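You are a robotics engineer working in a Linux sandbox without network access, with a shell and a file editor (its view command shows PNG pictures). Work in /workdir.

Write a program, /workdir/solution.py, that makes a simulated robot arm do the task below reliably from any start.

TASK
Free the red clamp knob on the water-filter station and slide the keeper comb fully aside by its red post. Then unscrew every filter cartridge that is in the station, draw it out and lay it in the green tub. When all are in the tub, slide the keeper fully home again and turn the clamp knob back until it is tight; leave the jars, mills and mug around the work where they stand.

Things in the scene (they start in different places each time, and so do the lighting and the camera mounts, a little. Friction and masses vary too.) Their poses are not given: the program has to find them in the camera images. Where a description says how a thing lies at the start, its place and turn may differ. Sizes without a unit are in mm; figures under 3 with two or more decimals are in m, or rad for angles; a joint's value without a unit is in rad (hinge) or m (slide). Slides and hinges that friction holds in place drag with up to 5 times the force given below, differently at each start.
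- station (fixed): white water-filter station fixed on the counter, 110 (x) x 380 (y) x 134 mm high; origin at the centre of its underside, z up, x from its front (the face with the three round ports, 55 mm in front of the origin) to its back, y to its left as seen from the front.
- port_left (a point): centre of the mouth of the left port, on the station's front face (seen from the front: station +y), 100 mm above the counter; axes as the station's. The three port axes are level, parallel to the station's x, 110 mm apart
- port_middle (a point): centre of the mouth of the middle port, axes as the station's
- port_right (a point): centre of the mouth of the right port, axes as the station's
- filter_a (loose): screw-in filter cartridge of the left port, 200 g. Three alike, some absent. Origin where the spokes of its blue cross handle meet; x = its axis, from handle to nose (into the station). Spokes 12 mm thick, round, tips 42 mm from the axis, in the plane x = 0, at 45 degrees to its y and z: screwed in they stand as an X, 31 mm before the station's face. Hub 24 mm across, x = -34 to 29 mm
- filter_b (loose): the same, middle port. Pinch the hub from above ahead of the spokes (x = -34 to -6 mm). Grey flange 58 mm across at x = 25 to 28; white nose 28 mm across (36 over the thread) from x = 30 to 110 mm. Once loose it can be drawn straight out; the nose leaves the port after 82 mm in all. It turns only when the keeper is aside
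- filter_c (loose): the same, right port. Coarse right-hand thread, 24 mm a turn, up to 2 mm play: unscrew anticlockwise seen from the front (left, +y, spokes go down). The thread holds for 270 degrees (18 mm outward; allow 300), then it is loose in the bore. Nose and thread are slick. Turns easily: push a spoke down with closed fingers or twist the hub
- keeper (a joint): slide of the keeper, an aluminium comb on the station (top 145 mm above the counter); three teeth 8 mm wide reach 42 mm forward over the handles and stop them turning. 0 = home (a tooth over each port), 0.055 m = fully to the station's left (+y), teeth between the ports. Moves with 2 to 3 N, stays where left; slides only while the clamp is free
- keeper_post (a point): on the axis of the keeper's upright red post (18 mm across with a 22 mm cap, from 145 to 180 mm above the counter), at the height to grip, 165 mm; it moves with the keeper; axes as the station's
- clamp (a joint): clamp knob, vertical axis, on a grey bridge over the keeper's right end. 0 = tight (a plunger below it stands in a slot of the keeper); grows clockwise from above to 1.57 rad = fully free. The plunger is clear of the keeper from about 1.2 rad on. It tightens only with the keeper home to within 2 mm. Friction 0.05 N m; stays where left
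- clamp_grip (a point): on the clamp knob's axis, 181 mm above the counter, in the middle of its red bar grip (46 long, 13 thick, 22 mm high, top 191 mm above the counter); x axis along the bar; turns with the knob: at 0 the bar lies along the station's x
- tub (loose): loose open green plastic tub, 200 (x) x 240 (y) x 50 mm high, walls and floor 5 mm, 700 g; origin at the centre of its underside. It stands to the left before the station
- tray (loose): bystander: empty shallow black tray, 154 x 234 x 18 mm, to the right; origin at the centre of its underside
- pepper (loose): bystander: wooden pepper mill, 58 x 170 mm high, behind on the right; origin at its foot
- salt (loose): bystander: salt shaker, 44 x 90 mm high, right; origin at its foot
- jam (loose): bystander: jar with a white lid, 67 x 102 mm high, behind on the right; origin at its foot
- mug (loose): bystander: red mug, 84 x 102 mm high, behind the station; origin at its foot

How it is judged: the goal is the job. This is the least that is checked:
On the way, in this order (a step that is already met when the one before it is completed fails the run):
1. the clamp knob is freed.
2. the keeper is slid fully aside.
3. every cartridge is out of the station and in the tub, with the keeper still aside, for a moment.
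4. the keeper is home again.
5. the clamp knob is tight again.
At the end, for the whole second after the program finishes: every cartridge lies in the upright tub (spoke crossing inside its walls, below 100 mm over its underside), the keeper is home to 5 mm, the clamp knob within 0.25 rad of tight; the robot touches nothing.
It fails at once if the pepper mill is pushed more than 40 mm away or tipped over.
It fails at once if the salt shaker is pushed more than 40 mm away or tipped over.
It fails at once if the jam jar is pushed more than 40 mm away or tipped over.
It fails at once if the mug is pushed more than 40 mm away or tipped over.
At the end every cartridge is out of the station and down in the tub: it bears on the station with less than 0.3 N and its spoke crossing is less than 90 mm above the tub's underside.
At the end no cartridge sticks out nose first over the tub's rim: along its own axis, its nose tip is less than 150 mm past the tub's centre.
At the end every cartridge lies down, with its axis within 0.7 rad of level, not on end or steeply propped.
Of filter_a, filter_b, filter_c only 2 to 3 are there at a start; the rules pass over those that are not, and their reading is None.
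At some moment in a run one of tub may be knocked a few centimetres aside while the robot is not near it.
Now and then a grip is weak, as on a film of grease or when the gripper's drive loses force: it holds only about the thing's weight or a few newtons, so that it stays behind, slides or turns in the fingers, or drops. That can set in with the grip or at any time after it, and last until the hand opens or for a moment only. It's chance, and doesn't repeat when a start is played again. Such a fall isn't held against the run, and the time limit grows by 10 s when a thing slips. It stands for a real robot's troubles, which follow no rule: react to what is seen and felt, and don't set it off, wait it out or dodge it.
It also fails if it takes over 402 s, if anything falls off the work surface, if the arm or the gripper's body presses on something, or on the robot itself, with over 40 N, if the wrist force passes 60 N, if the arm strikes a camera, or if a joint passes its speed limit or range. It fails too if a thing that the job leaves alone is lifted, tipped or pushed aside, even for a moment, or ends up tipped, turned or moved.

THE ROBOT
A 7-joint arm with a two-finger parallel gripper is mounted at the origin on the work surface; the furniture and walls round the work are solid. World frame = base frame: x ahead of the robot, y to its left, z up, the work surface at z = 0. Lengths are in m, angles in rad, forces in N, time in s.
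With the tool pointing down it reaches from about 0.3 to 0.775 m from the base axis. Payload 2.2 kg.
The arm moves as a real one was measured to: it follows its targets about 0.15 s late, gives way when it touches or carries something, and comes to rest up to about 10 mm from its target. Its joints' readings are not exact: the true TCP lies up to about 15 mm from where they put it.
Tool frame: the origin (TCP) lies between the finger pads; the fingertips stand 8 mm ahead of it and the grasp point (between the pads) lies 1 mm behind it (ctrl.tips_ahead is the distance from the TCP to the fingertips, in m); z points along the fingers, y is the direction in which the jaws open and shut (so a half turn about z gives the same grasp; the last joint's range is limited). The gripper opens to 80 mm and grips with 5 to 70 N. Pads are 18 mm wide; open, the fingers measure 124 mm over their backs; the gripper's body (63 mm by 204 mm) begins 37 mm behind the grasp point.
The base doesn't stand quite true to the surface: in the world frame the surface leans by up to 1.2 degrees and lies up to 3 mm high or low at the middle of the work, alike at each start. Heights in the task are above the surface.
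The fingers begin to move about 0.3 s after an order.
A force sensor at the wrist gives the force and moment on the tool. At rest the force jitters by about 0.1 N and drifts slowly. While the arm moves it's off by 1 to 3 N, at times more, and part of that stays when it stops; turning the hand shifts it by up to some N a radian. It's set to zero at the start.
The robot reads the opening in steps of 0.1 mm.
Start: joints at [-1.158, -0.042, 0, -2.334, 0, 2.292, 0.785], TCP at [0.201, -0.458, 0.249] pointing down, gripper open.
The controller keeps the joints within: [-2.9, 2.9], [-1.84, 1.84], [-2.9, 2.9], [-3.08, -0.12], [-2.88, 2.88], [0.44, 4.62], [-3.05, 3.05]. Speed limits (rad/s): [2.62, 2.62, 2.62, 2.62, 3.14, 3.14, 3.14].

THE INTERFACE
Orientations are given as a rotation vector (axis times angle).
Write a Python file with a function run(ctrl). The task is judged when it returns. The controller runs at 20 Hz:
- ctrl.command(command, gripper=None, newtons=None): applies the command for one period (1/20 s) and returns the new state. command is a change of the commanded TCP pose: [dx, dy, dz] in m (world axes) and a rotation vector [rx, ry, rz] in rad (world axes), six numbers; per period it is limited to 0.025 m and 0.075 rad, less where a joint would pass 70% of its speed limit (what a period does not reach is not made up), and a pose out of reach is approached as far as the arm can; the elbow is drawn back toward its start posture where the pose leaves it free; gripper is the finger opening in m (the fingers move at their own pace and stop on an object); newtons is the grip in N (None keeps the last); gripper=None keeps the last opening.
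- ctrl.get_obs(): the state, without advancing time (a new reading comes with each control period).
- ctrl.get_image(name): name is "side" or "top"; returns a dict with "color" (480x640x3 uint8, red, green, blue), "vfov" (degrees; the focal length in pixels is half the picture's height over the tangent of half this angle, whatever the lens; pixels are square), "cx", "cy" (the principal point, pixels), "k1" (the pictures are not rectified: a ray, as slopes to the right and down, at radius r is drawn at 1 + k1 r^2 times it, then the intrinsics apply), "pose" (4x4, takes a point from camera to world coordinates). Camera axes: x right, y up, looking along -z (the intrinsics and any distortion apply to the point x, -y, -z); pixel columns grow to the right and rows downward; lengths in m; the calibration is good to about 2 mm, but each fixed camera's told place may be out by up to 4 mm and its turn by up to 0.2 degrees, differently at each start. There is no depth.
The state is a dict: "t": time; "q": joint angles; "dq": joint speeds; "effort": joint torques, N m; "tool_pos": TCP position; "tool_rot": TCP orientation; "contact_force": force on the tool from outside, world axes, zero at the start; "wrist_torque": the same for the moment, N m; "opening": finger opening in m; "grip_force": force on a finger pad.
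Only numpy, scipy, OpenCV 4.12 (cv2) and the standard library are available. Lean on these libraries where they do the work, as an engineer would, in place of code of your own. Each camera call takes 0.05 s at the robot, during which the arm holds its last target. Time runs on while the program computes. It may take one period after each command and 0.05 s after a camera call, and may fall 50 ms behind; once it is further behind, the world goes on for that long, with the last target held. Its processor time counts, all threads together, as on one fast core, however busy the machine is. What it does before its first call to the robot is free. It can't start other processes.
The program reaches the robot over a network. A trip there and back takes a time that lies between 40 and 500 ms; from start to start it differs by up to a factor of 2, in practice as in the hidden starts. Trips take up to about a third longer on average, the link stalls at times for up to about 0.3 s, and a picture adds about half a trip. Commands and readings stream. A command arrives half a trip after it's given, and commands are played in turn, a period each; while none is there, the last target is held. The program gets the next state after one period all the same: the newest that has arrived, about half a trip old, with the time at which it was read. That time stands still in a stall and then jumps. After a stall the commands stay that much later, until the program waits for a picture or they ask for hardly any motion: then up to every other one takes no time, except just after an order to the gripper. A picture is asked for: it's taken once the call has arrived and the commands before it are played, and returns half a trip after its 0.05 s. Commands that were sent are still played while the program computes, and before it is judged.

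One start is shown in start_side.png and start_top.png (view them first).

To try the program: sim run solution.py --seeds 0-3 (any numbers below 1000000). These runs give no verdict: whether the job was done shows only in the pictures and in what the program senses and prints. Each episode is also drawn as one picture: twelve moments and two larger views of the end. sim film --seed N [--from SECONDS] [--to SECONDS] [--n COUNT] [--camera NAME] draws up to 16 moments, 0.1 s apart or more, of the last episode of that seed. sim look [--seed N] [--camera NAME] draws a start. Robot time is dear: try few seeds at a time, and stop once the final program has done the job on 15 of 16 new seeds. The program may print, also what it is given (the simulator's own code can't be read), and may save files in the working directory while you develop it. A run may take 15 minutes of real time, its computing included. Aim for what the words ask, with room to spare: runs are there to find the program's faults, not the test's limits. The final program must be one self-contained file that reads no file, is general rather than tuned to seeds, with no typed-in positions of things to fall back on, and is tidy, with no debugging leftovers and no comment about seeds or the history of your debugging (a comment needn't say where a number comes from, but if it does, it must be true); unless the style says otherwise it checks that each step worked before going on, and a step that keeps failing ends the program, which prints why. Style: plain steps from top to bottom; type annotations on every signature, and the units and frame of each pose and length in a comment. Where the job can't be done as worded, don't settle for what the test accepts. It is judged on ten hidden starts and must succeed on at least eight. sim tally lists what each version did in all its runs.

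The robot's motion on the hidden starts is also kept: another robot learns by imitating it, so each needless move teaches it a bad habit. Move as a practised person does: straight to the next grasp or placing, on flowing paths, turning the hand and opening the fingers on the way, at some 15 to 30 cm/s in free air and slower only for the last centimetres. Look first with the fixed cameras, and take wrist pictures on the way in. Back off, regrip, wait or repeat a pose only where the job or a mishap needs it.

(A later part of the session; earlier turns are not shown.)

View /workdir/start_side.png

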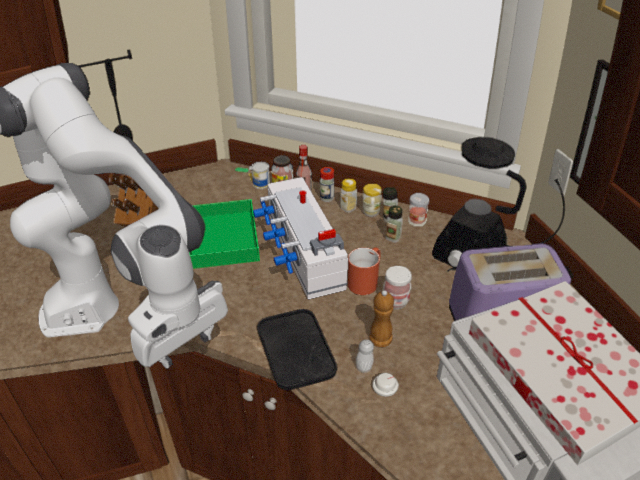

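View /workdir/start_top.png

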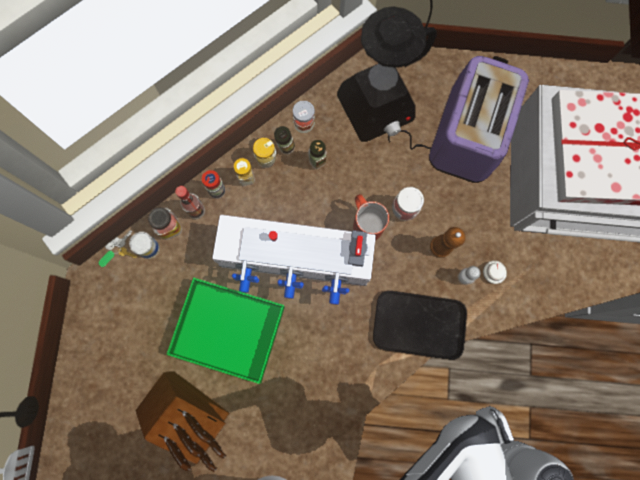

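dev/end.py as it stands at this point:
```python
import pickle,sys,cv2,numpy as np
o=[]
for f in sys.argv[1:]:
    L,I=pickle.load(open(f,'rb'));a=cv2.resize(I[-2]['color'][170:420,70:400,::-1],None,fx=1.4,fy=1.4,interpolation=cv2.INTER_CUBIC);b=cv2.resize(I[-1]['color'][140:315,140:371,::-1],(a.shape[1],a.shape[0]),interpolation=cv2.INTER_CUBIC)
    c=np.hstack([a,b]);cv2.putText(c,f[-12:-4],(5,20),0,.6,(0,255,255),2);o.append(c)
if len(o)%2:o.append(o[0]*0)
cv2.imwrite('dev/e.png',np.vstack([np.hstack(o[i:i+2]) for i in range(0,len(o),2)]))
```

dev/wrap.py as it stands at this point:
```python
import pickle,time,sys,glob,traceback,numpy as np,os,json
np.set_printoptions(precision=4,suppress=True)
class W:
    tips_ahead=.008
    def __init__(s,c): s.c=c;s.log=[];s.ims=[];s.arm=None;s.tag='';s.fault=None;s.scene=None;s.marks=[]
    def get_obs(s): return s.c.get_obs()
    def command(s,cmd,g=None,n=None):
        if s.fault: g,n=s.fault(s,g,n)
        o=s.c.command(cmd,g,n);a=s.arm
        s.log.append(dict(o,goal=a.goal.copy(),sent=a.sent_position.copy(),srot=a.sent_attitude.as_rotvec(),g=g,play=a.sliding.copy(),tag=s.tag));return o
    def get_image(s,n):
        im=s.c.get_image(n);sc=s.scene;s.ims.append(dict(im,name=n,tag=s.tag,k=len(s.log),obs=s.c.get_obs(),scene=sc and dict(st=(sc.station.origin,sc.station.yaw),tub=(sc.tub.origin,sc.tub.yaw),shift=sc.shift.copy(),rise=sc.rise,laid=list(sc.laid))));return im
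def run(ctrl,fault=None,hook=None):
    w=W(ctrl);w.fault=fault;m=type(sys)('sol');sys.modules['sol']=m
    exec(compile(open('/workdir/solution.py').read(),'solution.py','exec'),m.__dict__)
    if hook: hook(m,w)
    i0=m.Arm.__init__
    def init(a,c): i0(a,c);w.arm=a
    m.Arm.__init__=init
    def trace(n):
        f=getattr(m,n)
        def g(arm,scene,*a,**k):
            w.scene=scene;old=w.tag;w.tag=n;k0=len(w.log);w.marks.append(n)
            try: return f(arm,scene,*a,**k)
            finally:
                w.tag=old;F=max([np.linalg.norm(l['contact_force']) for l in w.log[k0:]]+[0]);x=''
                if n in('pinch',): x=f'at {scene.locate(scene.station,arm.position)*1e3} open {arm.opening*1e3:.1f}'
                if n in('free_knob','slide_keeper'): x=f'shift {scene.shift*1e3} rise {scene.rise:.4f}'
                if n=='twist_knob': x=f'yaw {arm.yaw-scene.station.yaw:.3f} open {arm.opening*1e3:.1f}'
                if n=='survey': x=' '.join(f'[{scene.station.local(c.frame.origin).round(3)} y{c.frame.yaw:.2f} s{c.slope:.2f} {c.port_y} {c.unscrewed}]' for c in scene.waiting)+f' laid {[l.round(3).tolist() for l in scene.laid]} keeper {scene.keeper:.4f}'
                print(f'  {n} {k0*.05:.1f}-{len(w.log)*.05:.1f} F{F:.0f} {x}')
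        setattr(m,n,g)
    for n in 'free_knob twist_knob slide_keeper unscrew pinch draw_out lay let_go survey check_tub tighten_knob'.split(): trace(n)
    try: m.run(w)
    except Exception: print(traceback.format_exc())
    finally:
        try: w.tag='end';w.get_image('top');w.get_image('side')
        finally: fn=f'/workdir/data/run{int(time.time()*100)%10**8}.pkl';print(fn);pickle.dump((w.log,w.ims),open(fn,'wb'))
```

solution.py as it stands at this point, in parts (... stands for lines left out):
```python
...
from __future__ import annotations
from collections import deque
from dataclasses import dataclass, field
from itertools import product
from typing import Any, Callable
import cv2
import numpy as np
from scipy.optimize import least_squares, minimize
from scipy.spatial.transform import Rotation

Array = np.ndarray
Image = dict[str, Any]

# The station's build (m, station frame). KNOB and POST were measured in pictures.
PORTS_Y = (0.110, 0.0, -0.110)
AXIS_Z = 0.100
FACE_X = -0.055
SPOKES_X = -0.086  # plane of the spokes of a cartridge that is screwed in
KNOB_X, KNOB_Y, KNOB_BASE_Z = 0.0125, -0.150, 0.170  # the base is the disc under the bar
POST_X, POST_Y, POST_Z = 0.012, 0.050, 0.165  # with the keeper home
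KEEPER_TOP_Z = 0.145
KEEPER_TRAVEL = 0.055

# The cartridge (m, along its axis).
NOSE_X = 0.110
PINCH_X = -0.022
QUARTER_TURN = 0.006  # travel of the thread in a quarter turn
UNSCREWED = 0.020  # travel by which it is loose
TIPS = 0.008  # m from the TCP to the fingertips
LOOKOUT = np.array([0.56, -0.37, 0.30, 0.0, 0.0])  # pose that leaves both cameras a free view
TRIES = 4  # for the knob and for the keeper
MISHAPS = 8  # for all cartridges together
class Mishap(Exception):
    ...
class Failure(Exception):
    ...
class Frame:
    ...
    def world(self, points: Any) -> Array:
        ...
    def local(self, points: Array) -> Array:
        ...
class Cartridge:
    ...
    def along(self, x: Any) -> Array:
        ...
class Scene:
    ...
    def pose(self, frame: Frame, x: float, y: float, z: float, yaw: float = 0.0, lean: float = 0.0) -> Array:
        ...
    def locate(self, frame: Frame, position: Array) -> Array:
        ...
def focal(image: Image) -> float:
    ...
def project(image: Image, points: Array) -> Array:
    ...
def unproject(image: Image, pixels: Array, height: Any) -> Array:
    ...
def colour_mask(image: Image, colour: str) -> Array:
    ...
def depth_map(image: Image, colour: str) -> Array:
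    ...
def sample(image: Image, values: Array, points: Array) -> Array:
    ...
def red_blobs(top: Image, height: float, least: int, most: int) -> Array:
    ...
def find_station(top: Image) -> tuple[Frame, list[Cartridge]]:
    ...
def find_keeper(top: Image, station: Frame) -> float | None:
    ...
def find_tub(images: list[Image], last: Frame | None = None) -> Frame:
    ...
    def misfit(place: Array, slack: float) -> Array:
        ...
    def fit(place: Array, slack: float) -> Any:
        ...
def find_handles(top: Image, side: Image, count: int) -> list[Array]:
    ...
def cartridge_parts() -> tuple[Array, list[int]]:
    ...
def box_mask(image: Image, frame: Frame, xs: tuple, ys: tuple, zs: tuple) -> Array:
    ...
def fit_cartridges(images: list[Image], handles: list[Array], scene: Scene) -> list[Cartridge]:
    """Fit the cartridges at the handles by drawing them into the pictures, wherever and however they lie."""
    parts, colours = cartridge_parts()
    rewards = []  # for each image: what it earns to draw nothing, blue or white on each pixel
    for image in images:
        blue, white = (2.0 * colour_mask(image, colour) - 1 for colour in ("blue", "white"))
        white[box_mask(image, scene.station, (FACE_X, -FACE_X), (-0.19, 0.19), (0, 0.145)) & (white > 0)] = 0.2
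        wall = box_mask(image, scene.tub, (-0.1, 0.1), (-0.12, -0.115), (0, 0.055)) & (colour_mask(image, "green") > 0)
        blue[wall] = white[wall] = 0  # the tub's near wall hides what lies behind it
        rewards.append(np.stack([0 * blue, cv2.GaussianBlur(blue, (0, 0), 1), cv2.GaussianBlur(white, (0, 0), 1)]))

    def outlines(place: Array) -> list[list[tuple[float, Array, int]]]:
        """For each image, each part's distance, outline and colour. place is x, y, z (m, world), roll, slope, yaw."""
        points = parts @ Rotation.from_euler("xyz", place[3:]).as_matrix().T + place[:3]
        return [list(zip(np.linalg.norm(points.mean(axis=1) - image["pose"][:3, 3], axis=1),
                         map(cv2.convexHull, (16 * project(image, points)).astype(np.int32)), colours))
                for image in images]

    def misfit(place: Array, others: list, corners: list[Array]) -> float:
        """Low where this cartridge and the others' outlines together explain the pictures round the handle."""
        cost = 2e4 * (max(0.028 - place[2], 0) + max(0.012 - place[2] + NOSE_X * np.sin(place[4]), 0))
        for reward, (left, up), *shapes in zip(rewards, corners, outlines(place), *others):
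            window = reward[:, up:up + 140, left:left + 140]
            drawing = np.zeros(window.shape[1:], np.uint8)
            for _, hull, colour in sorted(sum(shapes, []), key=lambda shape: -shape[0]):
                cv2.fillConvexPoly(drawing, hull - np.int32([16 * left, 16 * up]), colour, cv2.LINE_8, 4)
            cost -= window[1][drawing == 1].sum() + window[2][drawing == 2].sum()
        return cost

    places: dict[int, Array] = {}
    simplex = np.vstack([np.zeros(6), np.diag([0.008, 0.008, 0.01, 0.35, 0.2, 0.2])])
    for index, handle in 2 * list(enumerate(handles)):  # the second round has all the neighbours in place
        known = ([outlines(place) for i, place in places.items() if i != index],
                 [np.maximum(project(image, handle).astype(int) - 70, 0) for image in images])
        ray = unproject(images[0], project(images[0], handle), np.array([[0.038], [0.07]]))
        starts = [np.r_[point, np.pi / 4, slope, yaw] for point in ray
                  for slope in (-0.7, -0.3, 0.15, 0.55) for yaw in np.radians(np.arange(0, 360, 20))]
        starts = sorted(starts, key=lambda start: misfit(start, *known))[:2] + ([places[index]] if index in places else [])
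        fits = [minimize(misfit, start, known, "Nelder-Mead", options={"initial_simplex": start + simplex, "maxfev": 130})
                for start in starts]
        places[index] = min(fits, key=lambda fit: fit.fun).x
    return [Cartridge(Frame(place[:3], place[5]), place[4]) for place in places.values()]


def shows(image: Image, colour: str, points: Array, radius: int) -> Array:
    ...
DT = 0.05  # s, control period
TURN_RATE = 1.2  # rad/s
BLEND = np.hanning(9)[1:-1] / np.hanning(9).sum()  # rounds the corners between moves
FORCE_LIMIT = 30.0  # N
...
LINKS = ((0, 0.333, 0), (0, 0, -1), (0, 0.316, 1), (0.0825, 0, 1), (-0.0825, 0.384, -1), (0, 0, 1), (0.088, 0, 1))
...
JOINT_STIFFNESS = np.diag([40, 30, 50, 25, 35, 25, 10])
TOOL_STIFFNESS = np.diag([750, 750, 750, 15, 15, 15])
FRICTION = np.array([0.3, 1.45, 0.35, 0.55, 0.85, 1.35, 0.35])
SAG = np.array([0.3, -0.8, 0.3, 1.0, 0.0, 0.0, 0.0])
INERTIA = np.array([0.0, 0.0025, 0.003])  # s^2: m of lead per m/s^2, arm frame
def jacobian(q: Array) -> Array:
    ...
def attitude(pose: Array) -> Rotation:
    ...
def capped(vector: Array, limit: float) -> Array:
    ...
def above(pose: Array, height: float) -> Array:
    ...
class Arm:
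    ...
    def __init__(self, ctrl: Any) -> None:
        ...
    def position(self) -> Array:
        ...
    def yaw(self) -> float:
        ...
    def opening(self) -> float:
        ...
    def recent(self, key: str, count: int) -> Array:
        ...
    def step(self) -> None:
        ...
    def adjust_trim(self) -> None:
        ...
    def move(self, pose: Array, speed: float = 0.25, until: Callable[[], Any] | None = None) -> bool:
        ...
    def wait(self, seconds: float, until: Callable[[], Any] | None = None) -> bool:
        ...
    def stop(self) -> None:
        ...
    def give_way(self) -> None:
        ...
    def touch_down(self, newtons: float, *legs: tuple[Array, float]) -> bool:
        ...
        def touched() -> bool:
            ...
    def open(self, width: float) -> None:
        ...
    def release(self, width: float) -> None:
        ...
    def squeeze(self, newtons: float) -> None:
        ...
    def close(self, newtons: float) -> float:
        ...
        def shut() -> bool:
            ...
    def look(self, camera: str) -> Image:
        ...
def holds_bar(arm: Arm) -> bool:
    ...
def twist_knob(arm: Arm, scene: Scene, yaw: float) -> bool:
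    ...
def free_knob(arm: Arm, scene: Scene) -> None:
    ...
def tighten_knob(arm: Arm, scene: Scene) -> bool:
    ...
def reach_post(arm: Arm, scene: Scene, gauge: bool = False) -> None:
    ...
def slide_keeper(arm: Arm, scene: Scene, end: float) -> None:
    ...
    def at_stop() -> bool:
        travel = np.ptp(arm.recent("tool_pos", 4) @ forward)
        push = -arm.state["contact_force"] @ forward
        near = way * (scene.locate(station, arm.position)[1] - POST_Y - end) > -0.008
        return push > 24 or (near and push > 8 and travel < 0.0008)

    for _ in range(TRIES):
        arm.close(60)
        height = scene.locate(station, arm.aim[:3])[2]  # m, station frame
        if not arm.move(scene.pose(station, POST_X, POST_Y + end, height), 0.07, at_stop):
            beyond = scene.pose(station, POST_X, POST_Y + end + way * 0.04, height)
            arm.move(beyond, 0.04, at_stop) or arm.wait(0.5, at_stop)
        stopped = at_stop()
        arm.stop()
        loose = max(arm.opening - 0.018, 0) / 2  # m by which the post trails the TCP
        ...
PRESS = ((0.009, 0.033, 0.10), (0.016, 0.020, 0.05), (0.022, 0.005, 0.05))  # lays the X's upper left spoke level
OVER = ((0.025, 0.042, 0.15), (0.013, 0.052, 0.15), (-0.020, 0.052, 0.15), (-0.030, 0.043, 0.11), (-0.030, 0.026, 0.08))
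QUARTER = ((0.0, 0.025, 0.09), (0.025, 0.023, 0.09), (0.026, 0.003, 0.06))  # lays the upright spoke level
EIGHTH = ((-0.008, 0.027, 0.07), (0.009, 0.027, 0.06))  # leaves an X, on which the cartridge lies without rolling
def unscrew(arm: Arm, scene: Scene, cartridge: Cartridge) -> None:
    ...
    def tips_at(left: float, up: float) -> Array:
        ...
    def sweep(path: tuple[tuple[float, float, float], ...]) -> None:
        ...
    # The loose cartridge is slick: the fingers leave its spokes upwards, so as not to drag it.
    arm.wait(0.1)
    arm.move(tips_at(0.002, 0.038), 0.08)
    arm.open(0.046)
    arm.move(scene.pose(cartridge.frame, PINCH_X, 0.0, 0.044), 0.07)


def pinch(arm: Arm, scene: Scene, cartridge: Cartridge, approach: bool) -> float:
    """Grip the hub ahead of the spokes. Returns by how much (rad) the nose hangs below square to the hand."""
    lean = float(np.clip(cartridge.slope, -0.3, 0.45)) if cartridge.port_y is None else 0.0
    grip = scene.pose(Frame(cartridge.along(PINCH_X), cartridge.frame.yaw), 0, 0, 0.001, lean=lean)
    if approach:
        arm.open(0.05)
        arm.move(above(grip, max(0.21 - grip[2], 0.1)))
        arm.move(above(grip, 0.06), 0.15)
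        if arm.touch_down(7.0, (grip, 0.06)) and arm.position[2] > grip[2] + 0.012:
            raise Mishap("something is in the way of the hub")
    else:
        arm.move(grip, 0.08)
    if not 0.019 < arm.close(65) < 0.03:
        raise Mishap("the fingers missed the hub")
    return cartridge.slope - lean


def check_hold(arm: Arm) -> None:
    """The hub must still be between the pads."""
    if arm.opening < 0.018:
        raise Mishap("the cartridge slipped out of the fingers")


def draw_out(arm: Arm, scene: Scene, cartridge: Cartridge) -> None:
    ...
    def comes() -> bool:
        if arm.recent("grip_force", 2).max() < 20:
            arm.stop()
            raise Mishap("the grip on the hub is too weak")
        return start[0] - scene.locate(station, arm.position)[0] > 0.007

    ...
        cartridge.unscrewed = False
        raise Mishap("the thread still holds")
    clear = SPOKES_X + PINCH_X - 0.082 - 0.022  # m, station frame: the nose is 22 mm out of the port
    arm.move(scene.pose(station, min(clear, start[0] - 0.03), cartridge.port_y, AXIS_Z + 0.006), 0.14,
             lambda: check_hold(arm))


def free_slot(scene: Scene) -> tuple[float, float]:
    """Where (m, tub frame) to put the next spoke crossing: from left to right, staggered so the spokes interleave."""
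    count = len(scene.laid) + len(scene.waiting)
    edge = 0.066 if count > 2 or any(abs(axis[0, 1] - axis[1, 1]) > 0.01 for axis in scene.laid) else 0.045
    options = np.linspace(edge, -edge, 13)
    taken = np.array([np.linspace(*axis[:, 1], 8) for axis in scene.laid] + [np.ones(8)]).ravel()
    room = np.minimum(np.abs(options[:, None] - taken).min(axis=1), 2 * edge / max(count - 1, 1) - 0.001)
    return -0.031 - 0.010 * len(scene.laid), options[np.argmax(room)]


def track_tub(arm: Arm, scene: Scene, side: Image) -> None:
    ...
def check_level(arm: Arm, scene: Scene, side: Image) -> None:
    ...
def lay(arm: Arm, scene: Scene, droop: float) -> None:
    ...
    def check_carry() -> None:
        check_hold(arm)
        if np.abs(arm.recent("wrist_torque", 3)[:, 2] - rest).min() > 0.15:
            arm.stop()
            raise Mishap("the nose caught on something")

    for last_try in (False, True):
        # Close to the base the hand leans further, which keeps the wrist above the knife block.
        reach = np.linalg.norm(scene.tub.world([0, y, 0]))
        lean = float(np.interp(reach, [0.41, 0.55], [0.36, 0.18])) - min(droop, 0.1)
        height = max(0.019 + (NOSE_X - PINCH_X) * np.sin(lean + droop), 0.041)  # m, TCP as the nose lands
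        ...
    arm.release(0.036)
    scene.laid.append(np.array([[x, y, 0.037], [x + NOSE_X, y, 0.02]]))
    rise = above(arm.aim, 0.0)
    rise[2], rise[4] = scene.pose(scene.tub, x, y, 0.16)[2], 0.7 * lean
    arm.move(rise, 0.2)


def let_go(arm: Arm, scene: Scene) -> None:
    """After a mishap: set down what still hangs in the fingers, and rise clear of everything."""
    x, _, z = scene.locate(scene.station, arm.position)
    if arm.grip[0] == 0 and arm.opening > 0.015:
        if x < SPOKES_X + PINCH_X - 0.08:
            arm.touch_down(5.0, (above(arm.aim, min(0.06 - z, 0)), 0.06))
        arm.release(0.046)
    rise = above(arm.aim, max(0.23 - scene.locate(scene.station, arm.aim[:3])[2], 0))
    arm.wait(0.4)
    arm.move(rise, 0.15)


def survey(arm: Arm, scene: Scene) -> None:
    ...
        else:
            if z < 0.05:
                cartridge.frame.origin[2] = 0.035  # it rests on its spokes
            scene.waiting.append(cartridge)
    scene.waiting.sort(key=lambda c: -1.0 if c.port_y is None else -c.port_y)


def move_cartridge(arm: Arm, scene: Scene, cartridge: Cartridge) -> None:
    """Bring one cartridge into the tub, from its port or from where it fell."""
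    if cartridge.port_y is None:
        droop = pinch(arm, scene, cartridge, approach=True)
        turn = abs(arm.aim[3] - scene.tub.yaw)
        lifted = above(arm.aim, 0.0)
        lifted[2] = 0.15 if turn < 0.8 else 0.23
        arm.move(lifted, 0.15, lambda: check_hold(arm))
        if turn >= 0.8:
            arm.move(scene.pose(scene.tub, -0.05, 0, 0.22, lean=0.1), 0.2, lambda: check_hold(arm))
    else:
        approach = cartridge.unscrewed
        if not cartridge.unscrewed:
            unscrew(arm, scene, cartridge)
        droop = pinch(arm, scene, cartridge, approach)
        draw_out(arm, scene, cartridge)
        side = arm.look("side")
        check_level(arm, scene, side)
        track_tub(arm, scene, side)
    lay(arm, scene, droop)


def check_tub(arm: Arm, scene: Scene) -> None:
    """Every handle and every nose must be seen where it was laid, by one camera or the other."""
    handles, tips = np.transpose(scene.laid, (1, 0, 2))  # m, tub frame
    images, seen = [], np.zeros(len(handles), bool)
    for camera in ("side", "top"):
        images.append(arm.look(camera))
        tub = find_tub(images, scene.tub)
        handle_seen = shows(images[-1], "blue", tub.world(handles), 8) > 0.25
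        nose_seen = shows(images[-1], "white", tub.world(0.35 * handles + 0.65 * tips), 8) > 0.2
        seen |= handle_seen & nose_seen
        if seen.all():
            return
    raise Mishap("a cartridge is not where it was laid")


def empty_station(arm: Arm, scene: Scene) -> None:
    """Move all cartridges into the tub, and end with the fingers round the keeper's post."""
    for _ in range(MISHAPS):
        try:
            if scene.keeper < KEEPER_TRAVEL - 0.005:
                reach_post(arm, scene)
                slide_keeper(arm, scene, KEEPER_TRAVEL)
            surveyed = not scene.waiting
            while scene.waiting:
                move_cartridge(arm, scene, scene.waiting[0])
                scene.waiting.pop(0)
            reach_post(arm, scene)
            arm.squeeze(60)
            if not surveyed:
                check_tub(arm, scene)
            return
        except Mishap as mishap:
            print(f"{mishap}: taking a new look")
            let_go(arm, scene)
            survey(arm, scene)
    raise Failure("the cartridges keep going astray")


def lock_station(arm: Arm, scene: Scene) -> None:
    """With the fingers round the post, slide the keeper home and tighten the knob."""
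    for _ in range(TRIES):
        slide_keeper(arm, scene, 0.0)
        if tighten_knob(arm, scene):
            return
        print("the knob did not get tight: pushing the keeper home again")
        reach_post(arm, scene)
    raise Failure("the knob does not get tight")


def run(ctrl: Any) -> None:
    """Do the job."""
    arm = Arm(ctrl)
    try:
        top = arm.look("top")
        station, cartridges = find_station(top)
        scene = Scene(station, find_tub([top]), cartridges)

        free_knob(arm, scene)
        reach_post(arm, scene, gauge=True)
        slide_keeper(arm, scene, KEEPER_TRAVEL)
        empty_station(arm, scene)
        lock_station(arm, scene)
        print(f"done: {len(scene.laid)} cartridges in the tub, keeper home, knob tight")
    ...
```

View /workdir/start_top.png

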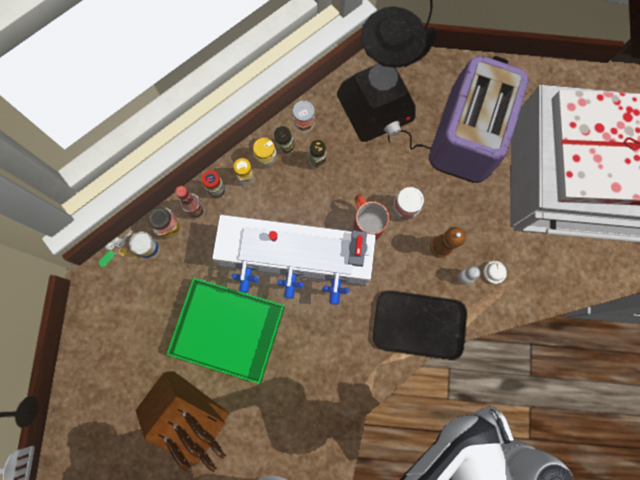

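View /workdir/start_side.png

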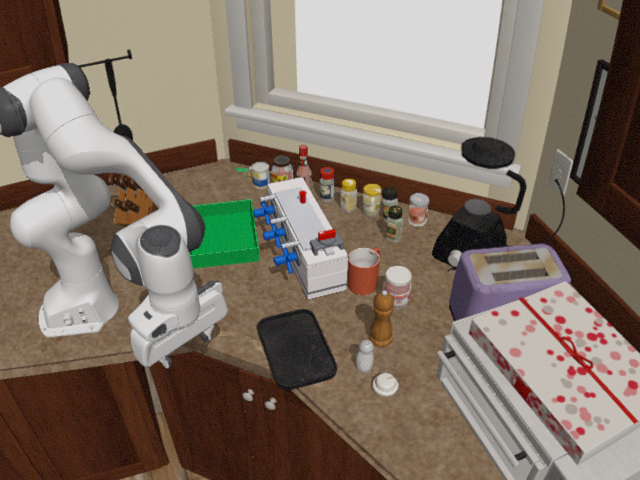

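```bash
cd /workdir; cat > dev/edit.py <<'EOF'
s=open('solution.py').read()
def between(a,b,new):
    global s
    i=s.index(a);j=s.index(b,i);s=s[:i]+new+s[j:]
def rep(a,b):
    global s
    assert s.count(a)==1,a
    s=s.replace(a,b)

rep('''    return [Cartridge(Frame(place[:3], place[5]), place[4]) for place in places.values()]
''','''    # The yaw is wrapped into the range that the last joint can reach.
    return [Cartridge(Frame(place[:3], (place[5] + 2.3) % (2 * np.pi) - 2.3), place[4]) for place in places.values()]
''')
rep('''        ray = unproject(images[0], project(images[0], handle), np.array([[0.038], [0.07]]))
''','''        ray = unproject(images[0], project(images[0], handle), np.array([[0.035], [max(handle[2], 0.045)]]))
''')
rep('''        for reward, (left, up), *shapes''','''        for reward, (left, up), *shapes''')

between('def pinch(','def check_hold','''def pinch_lean(cartridge: Cartridge) -> float:
    """The lean (rad) to pinch with: the cartridge's slope, as far as the wrist stays off the knife block."""
    if cartridge.port_y is not None:
        return 0.0
    x, y, _ = cartridge.along(PINCH_X)  # m, world
    lean = float(np.clip(cartridge.slope, -0.3, 0.45))
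    if y < 0.02:
        return lean
    away = np.cos(cartridge.frame.yaw - np.arctan2(y, x) + 0.6)  # share of a lean that leads away from the block
    least = away * np.interp(np.hypot(x, y), [0.35, 0.42, 0.50, 0.58], [0.45, 0.3, 0.1, -0.3])
    return max(lean, least) if away > 0 else min(lean, least)


def pinch(arm: Arm, scene: Scene, cartridge: Cartridge, approach: bool) -> float:
    """Grip the hub ahead of the spokes. Returns by how much (rad) the nose hangs below square to the hand."""
    lean = pinch_lean(cartridge)
    grip = scene.pose(Frame(cartridge.along(PINCH_X), cartridge.frame.yaw), 0, 0, 0.001, lean=lean)
    if approach:
        if np.linalg.norm(grip[:2]) < 0.34:
            raise Failure("a cartridge lies too near the base to be picked up safely")
        arm.open(0.05)
        arm.move(above(grip, max(0.23 - grip[2], 0.1)))
        arm.move(above(grip, 0.06), 0.15)
        if arm.touch_down(7.0, (above(grip, -0.002), 0.06)) and arm.position[2] > grip[2] + 0.012:
            raise Mishap("something is in the way of the hub")
    else:
        arm.move(grip, 0.08)
    if not 0.019 < arm.close(65) < 0.03:
        raise Mishap("the fingers missed the hub")
    return cartridge.slope - lean


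''')
rep('''def free_slot(''','''def lift_stray(arm: Arm, scene: Scene, cartridge: Cartridge, droop: float) -> None:
    """Lift a pinched cartridge from where it fell, and turn it to point along the tub. droop is from pinch()."""
    station = scene.station
    x, y, _ = station.local(cartridge.along(NOSE_X))  # m, station frame
    if x > TEETH_X - 0.015 and abs(y) < 0.21:  # the nose is in a port or under the keeper's teeth
        back = station.world([TEETH_X - 0.015 - x, 0, 0.012]) - station.origin  # m, world
        arm.move(arm.aim + np.r_[back, 0, 0], 0.1, lambda: check_hold(arm))
    aligned = abs(arm.aim[3] - scene.tub.yaw) < 0.6
    lifted = above(arm.aim, (0.115 if aligned else 0.23) - scene.locate(station, arm.aim[:3])[2])
    lifted[4] = max(lifted[4], -droop) if aligned else lifted[4]
    arm.move(lifted, 0.15, lambda: check_hold(arm))
    if not aligned:
        arm.move(scene.pose(scene.tub, -0.05, 0, 0.22, lean=0.1), 0.2, lambda: check_hold(arm))


def free_slot(''')
rep('''FACE_X = -0.055
''','''FACE_X = -0.055
TEETH_X = -0.097  # tips of the keeper's teeth
''')
rep('''            arm.stop()
            raise Mishap("the nose caught''','''            arm.aim[:3] = arm.position
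            raise Mishap("the nose caught''')
rep('''        lean = float(np.interp(reach, [0.41, 0.55], [0.36, 0.18])) - min(droop, 0.1)
''','''        lean = min(np.interp(reach, [0.37, 0.41, 0.55], [0.46, 0.37, 0.18]) - min(droop, 0.1), 0.5)
''')
between('def let_go(','def check_tub','''def move_cartridge(arm: Arm, scene: Scene, cartridge: Cartridge) -> None:
    """Bring one cartridge into the tub, from its port or from where it fell."""
    in_port = cartridge.port_y is not None
    screwed_in = in_port and not cartridge.unscrewed
    if screwed_in:
        unscrew(arm, scene, cartridge)
    droop = pinch(arm, scene, cartridge, approach=not screwed_in)
    if in_port:
        draw_out(arm, scene, cartridge)
    try:
        if in_port:
            side = arm.look("side")
            check_level(arm, scene, side)
            track_tub(arm, scene, side)
        else:
            lift_stray(arm, scene, cartridge, droop)
        lay(arm, scene, droop)
    except Mishap:
        if arm.opening > 0.018:  # it still hangs in the fingers: set it down
            height = scene.locate(scene.station, arm.aim[:3])[2]  # m, station frame
            arm.touch_down(5.0, (above(arm.aim, min(0.05 - height, 0)), 0.06))
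        raise


def let_go(arm: Arm, scene: Scene) -> None:
    """After a mishap: open the fingers if they hold something, and rise clear of everything."""
    if arm.grip[0] == 0 and arm.opening > 0.015:
        arm.release(0.046)
        arm.wait(0.2)
    arm.move(above(arm.aim, max(0.23 - scene.locate(scene.station, arm.aim[:3])[2], 0)), 0.15)


def survey(arm: Arm, scene: Scene, fussy: bool) -> None:
    """Move out of the cameras' way and sort the cartridges into those that lie in the tub and the rest.

    If fussy, one that lies propped on the rim or on another is to be laid again, where the hand can get at it.
    """
    station, count = scene.station, len(scene.waiting) + len(scene.laid)
    arm.move(LOOKOUT, 0.28)
    top, side = arm.look("top"), arm.look("side")
    keeper = find_keeper(top, station)
    scene.keeper = scene.keeper if keeper is None else keeper
    scene.tub = find_tub([top], find_tub([top, side], scene.tub))
    middle = [0, 0, 0.03]  # m, tub frame: here the side camera is made to agree with the top one
    right, down = project(side, find_tub([side], scene.tub).world(middle)) - project(side, scene.tub.world(middle))
    side = dict(side, cx=side["cx"] + right, cy=side["cy"] + down)
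    handles = find_handles(top, side, count)
    if len(handles) < count:
        raise Failure("a cartridge is out of sight")

    unscrewed = [cartridge.port_y for cartridge in scene.waiting if cartridge.unscrewed]
    scene.waiting, scene.laid, out_of_port = [], [], []
    for handle in handles:
        x, y, z = station.local(handle)  # m, station frame
        port_y = min(PORTS_Y, key=lambda port: abs(port - y))
        if x < SPOKES_X - 0.05 or abs(y - port_y) > 0.02 or z < 0.075:
            out_of_port.append(handle)
            continue
        height = AXIS_Z if x > SPOKES_X - 0.035 else min(z, AXIS_Z)
        x = station.local(unproject(top, project(top, handle), height))[0, 0] + 0.002
        loose = SPOKES_X - x > UNSCREWED + (-0.005 if port_y in unscrewed else 0.005)
        frame = Frame(station.world([x, port_y, height]), station.yaw)
        scene.waiting.append(Cartridge(frame, port_y=port_y, unscrewed=loose))

    for cartridge in fit_cartridges([top, side], out_of_port, scene):
        spokes, tip = axis = scene.tub.local(cartridge.along([0, NOSE_X]))  # m, tub frame
        inside = (np.abs(axis[:, :2]) < [0.098, 0.118]).all(axis=1)
        tilt, overhang = abs(cartridge.slope), tip @ (tip - spokes) / NOSE_X
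        flat = inside.all() and spokes[2] < 0.06 and tilt < 0.35
        propped = inside[0] and spokes[2] < 0.08 and tilt < 0.6 and overhang < 0.135
        if flat or (propped and not (fussy and abs(pinch_lean(cartridge) - cartridge.slope) < 0.45)):
            scene.laid.append(axis)
            if not flat:
                print("a cartridge is left propped in the tub")
        else:
            scene.waiting.append(cartridge)
    scene.waiting.sort(key=lambda cartridge: -1.0 if cartridge.port_y is None else -cartridge.port_y)


''')
rep('''    for _ in range(MISHAPS):''','''    for mishaps in range(MISHAPS):''')
rep('''            survey(arm, scene)
''','''            survey(arm, scene, fussy=mishaps < 3)
''')
open('solution.py','w').write(s)
EOF
python3 dev/edit.py && sed -i 's/unscrew pinch draw_out lay/unscrew pinch lift_stray draw_out lay/' dev/wrap.py && python3 - <<'EOF'
import pickle,glob
for f in sorted(glob.glob('/workdir/data/run*.pkl')):
    L,I=pickle.load(open(f,'rb'));n=sum(i['tag']=='survey' for i in I)
    if n: print(f,n, 'scene' in I[-1])
EOF
```

```text
/workdir/data/run22628898.pkl 16 True
/workdir/data/run22634618.pkl 10 True
/workdir/data/run22689059.pkl 10 True
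/workdir/data/run22693817.pkl 16 True
/workdir/data/run22738038.pkl 2 True
/workdir/data/run22783697.pkl 10 True
/workdir/data/run22805421.pkl 4 True
```

```bash
cd /workdir; cat > dev/t3.py <<'EOF'
import pickle,sys,time,numpy as np,cv2
sys.path.insert(0,'.');import solution as S
np.set_printoptions(precision=3,suppress=True,linewidth=170);o=[]
class A:
    def move(s,*a):pass
    def look(s,n):return s.im[n]
for f in sys.argv[1:]:
    L,I=pickle.load(open(f,'rb'));V=[i for i in I if i['tag']=='survey'];n=len(S.find_station(I[0])[1])
    for top,side in zip(V[::2],V[1::2]):
        s=top['scene'];sc=S.Scene(S.Frame(*s['st']),S.Frame(*s['tub']),[],[0]*n);t0=time.process_time();a=A();a.im=dict(top=top,side=side)
        S.survey(a,sc,True);print(f,round(time.process_time()-t0,2),'laid',len(sc.laid))
        for c in sc.waiting: print('    ',sc.station.local(c.frame.origin),round(c.frame.yaw,2),round(c.slope,2),c.port_y,c.unscrewed,round(S.pinch_lean(c),2))
        ax=[c.along([0,.11]) for c in sc.waiting if c.port_y is None]+[sc.tub.world(l) for l in sc.laid]
        if not ax: continue
        row=[]
        for im in(top,side):
            u=np.maximum(S.project(im,np.mean(ax,(0,1))).astype(int)-[100,70],0)
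            v=cv2.resize(im['color'][u[1]:u[1]+140,u[0]:u[0]+200,::-1],None,fx=2,fy=2,interpolation=cv2.INTER_CUBIC)
            for x in ax:
                p=((S.project(im,x)-u+.3)*2).astype(int);cv2.line(v,p[0],p[1],(0,0,255),1);cv2.circle(v,p[0],3,(0,255,255),-1)
            row.append(v)
        o.append(np.hstack(row))
if len(o)%2:o.append(o[0]*0)
cv2.imwrite('dev/e.png',np.vstack([np.hstack(o[i:i+2]) for i in range(0,len(o),2)]))
EOF
python3 dev/t3.py data/run22738038.pkl data/run22783697.pkl data/run22805421.pkl
```

View /workdir/dev/e.png

```text
data/run22738038.pkl 0.4 laid 1
     [-0.109 -0.11   0.1  ] 0.05 0.0 -0.11 False 0.0
data/run22783697.pkl 0.31 laid 0
     [-0.193  0.142  0.035] -0.79 0.06 None False 0.06
     [-0.085 -0.     0.1  ] -0.09 0.0 0.0 False 0.0
     [-0.086 -0.11   0.1  ] -0.09 0.0 -0.11 False 0.0
data/run22783697.pkl 0.6 laid 1
     [-0.255  0.181  0.031] 0.83 0.09 None False 0.1
     [-0.086 -0.11   0.1  ] -0.09 0.0 -0.11 False 0.0
data/run22783697.pkl 0.62 laid 2
     [-0.11 -0.11  0.1 ] -0.09 0.0 -0.11 False 0.0
data/run22783697.pkl 0.9 laid 2
     [-0.137 -0.11   0.029] -0.14 -0.67 None False -0.3
data/run22783697.pkl 0.93 laid 2
     [-0.131 -0.278  0.028] 0.78 0.09 None False 0.09
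data/run22805421.pkl 0.64 laid 1
     [-0.234  0.226  0.039] 0.29 -0.57 None False 0.13
     [-0.086 -0.11   0.1  ] -0.05 0.0 -0.11 False 0.0
data/run22805421.pkl 0.63 laid 1
     [-0.225  0.226  0.044] 0.35 -0.27 None False 0.11
     [-0.086 -0.11   0.1  ] -0.05 0.0 -0.11 False 0.0
```

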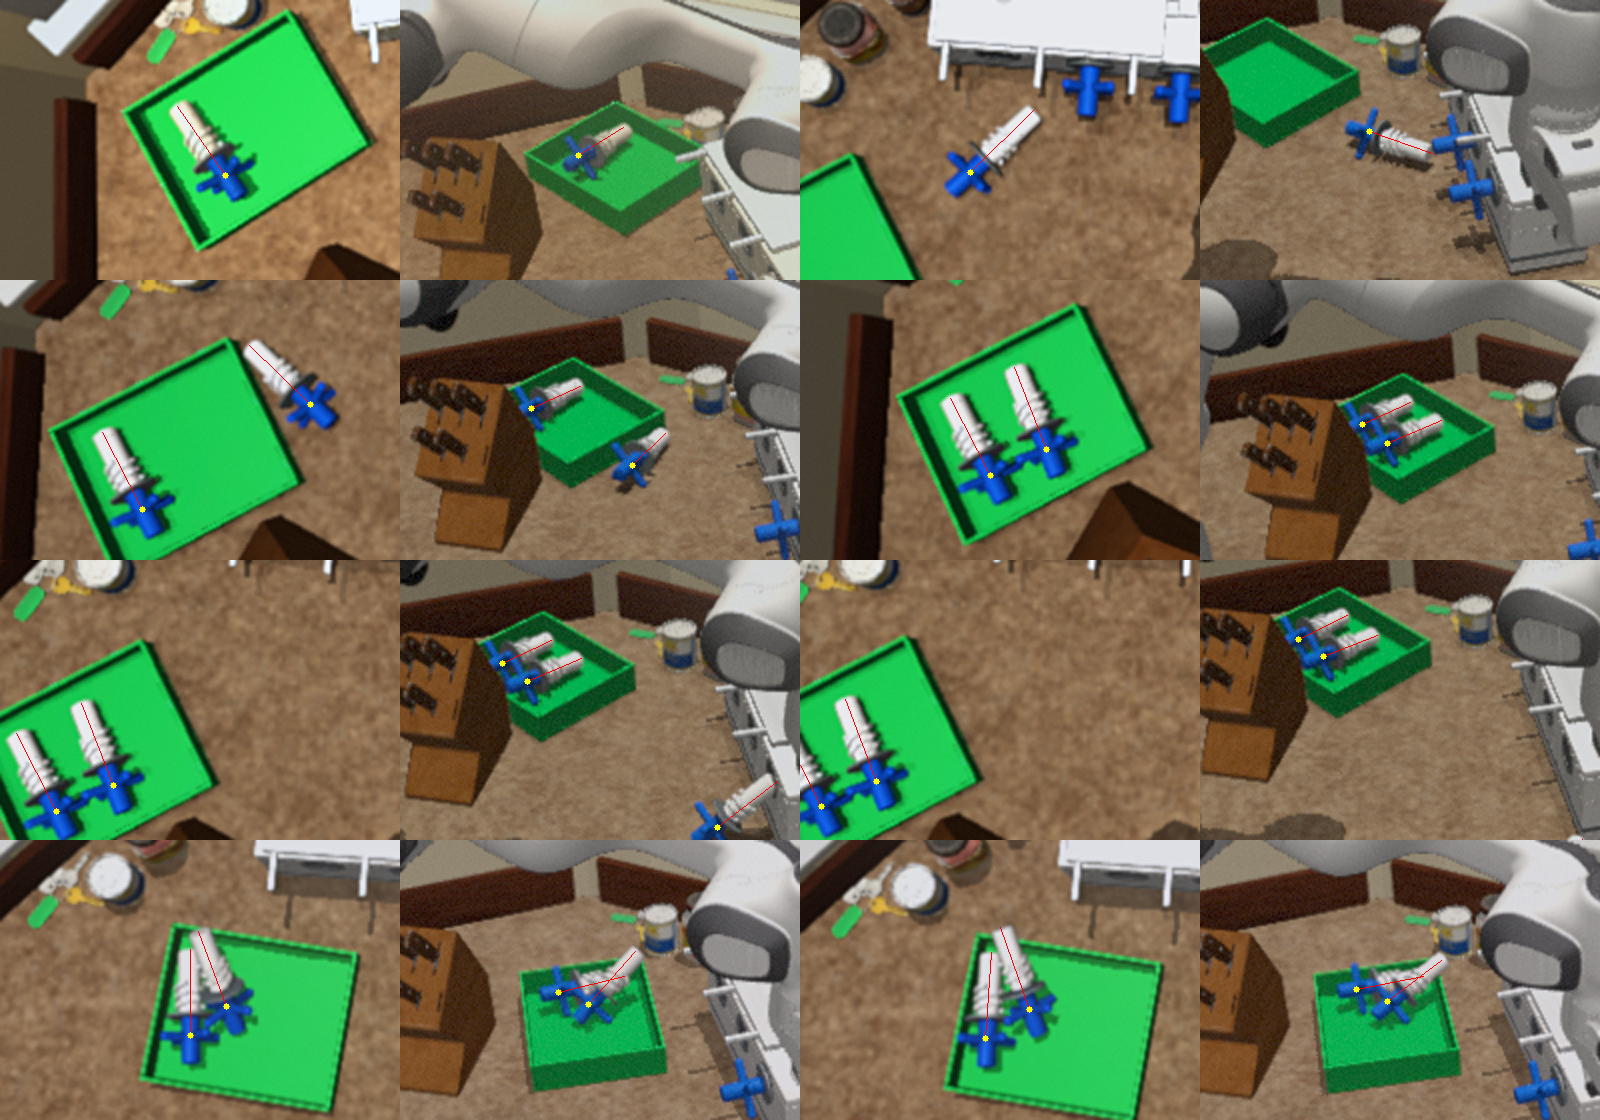

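```bash
cd /workdir; echo '[["twist_knob",1,2,"drop",12],["lay",2,12,"drop",10],["draw_out",3,14,"drop",10]]' > dev/plan.json; sim run dev/fault.py --seeds 6-7 | tee dev/out.txt; python3 dev/end.py $(grep -o 'data/run.*pkl' dev/out.txt)
```

View /workdir/dev/e.png

```text
seed 6: ran (132.05 s, 2.4 s of it while the program computed)
  peaks (forces smoothed over 0.04 s; joint_speed as a share of its limit): {'wrist_N': 23.73, 'joint_speed': 0.7}
  printed:
      FAULT ['twist_knob', 1, 2, 'drop', 12]
      twist_knob 5.2-7.4 F12 yaw -1.533 open 13.4
      free_knob 0.0-8.5 F21 shift [ 1.6941 -5.3089  6.4615] rise 0.0000
      slide_keeper 11.5-15.8 F24 shift [ 1.7534 -4.0449  6.4615] rise 0.0151
      unscrew 15.8-25.6 F8 
      pinch 25.6-27.3 F4 at [-129.9566  110.0617   98.7034] open 23.0
      draw_out 27.3-28.6 F3 
      lay 28.9-32.5 F10 
      unscrew 32.5-42.9 F6 
      pinch 42.9-44.6 F2 at [-129.4728   -0.0977   98.0342] open 23.0
      draw_out 44.6-45.8 F4 
      FAULT ['lay', 2, 12, 'drop', 10]
    the cartridge met something above the tub's floor
      lay 46.1-49.8 F5 
    the cartridge slipped out of the fingers: taking a new look
      let_go 49.8-51.0 F3 
      survey 51.0-53.5 F4 [[-0.259  0.227  0.041] y0.18 s-0.74 None False] [[-0.086 -0.11   0.1  ] y-0.05 s0.00 -0.11 False] laid [[[-0.042, 0.082, 0.042], [0.068, 0.087, 0.038]]] keeper 0.0553
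      pinch 53.5-59.3 F14 at [-275.1307  223.7907   26.1775] open 17.5
    the fingers missed the hub: taking a new look
      let_go 59.3-61.5 F7 
      survey 61.5-64.0 F4 [[-0.249  0.225  0.043] y0.10 s-0.70 None False] [[-0.086 -0.11   0.1  ] y-0.05 s0.00 -0.11 False] laid [[[-0.03, 0.081, 0.042], [0.077, 0.101, 0.026]]] keeper 0.0553
      pinch 64.0-69.8 F7 at [-265.643   223.5637   28.5944] open 16.8
    the fingers missed the hub: taking a new look
      let_go 69.8-72.0 F4 
      survey 72.0-74.4 F4 [[-0.238  0.225  0.04 ] y0.05 s-0.74 None False] [[-0.086 -0.11   0.1  ] y-0.05 s0.00 -0.11 False] laid [[[-0.019, 0.081, 0.04], [0.09, 0.101, 0.036]]] keeper 0.0553
      pinch 74.4-80.2 F12 at [-256.2841  223.686    28.1916] open 19.2
      lift_stray 80.2-80.9 F13 
      lay 80.9-84.0 F9 
      unscrew 84.0-94.6 F9 
      pinch 94.6-96.3 F2 at [-130.1013 -110.4735   98.4117] open 23.0
      FAULT ['draw_out', 3, 14, 'drop', 10]
      draw_out 96.3-97.7 F3 
    the cartridge slipped out of the fingers: taking a new look
      let_go 97.9-98.8 F2 
      survey 98.8-100.1 F3 [[-0.134 -0.092  0.033] y-0.24 s-0.71 None False] laid [[[-0.042, 0.014, 0.042], [0.066, 0.034, 0.044]], [[-0.02, 0.077, 0.038], [0.09, 0.075, 0.037]]] keeper 0.0553
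      pinch 100.1-104.6 F12 at [-149.2258  -87.3553   21.3524] open 22.4
      lift_stray 104.6-105.8 F5 
      lay 105.8-109.7 F21 
      check_tub 111.5-111.7 F2 
      slide_keeper 111.7-114.6 F19 shift [ 1.7449 -4.2251  6.4615] rise 0.0151
      twist_knob 117.4-119.5 F7 yaw -0.023 open 12.9
      tighten_knob 114.6-120.4 F9 
    done: 3 cartridges in the tub, keeper home, knob tight
    /workdir/data/run22867476.pkl
seed 7: ran (108.77 s, 1.47 s of it while the program computed)
  peaks (forces smoothed over 0.04 s; joint_speed as a share of its limit): {'wrist_N': 25.49, 'joint_speed': 0.37}
  printed:
      FAULT ['twist_knob', 1, 2, 'drop', 12]
      twist_knob 4.8-6.7 F7 yaw -1.534 open 13.3
      free_knob 0.0-7.5 F16 shift [ 1.6044 -6.8218  6.2898] rise 0.0000
      slide_keeper 10.2-14.4 F26 shift [ 1.7176 -5.5178  6.2898] rise 0.0184
      unscrew 14.4-24.1 F7 
      pinch 24.1-25.8 F2 at [-129.9401  109.9575   99.0097] open 23.0
      draw_out 25.8-27.1 F3 
      lay 27.3-31.2 F12 
      unscrew 31.2-42.2 F4 
      pinch 42.2-43.9 F2 at [-130.189    -0.2803   98.8728] open 23.0
      draw_out 43.9-45.1 F3 
      FAULT ['lay', 2, 12, 'drop', 10]
      lay 45.4-48.5 F5 
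    the cartridge slipped out of the fingers: taking a new look
      let_go 48.5-49.8 F3 
      survey 49.8-52.9 F4 [[-0.255  0.176  0.032] y0.88 s0.09 None False] [[-0.086 -0.11   0.1  ] y-0.09 s0.00 -0.11 False] laid [[[-0.041, 0.064, 0.041], [0.066, 0.086, 0.027]]] keeper 0.0551
      pinch 52.9-58.6 F3 at [-266.4809  158.6035   30.7788] open 22.9
      lift_stray 58.6-59.1 F3 
      lay 59.1-62.8 F7 
      unscrew 62.8-73.9 F7 
      pinch 73.9-75.5 F1 at [-129.8651 -110.6123   98.6908] open 23.0
      FAULT ['draw_out', 3, 14, 'drop', 10]
      draw_out 75.5-76.6 F3 
      lay 76.9-76.9 F0 
    the cartridge slipped out of the fingers: taking a new look
      let_go 76.9-77.7 F2 
      survey 77.7-79.2 F3 [[-0.147 -0.058  0.03 ] y0.74 s0.06 None False] laid [[[-0.04, 0.063, 0.04], [0.067, 0.087, 0.028]], [[-0.048, -0.017, 0.043], [0.061, -0.013, 0.03]]] keeper 0.0551
      pinch 79.2-83.9 F4 at [-161.3274  -74.6631   29.0983] open 23.0
      lift_stray 83.9-84.8 F4 
      lay 84.8-89.2 F5 
      check_tub 91.3-91.5 F2 
      slide_keeper 91.5-94.7 F23 shift [ 1.681  -5.94    6.2898] rise 0.0184
      twist_knob 97.5-99.6 F7 yaw -0.022 open 12.9
      tighten_knob 94.7-100.6 F7 
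    done: 3 cartridges in the tub, keeper home, knob tight
    /workdir/data/run22862890.pkl
seed 6 drawn, picture: /workdir/pics/film_29_6.png
seed 7 drawn, picture: /workdir/pics/film_29_7.png
2 run
```

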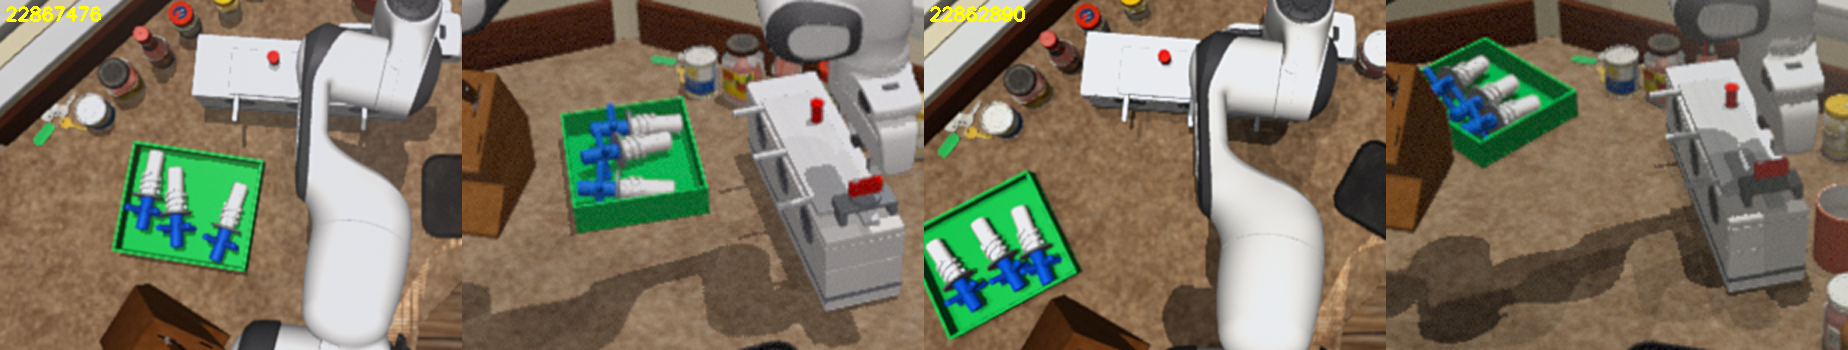

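```bash
cd /workdir; echo '[["cam",0,0,"x",[0.005,0.012]],["pre",1,0,"x",[0.0,0.045]],["pre",2,0,"x",[0.045,0.0]],["twist_knob",2,1,"drop",45]]' > dev/plan.json; sim run dev/fault.py --seeds 9 | tee dev/out.txt; python3 dev/end.py $(grep -o 'data/run.*pkl' dev/out.txt)
```

View /workdir/dev/e.png

```text
seed 9: ran (91.38 s, 0.07 s of it while the program computed)
  peaks (forces smoothed over 0.04 s; joint_speed as a share of its limit): {'wrist_N': 23.75, 'joint_speed': 0.37}
  printed:
    the fingers missed the knob's bar
      twist_knob 7.0-8.9 F11 yaw -1.536 open 13.0
      free_knob 0.0-9.7 F19 shift [ -7.4281 -18.7139   7.6771] rise 0.0000
      slide_keeper 12.6-16.2 F21 shift [ -7.4367 -17.9427   7.6771] rise 0.0078
      unscrew 16.2-25.9 F6 
      pinch 25.9-27.4 F2 at [-129.5173  109.6753   99.4883] open 23.0
      draw_out 27.4-28.6 F3 
      FAULT tub [0.0, 0.045]
    the cartridge met something above the tub's floor
      lay 28.9-34.0 F25 
      unscrew 34.0-44.5 F15 
      pinch 44.5-46.1 F2 at [-129.5993   -0.8385   98.7763] open 23.0
      draw_out 46.1-47.2 F2 
      FAULT tub [0.045, 0.0]
    the cartridge met something above the tub's floor
      lay 47.5-52.8 F5 
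      unscrew 52.8-63.5 F23 
      pinch 63.5-65.2 F2 at [-129.7429 -109.884    98.5127] open 22.9
      draw_out 65.2-66.3 F4 
      lay 66.5-70.5 F13 
      check_tub 72.3-72.5 F2 
      slide_keeper 72.5-75.4 F21 shift [ -7.4291 -18.6272   7.6771] rise 0.0078
      FAULT ['twist_knob', 2, 1, 'drop', 45]
    the knob slipped: gripping it again
      twist_knob 78.2-84.0 F8 yaw -0.019 open 12.9
      tighten_knob 75.4-85.0 F8 
    done: 3 cartridges in the tub, keeper home, knob tight
    /workdir/data/run22890306.pkl
seed 9 drawn, picture: /workdir/pics/film_30_9.png
1 run
```

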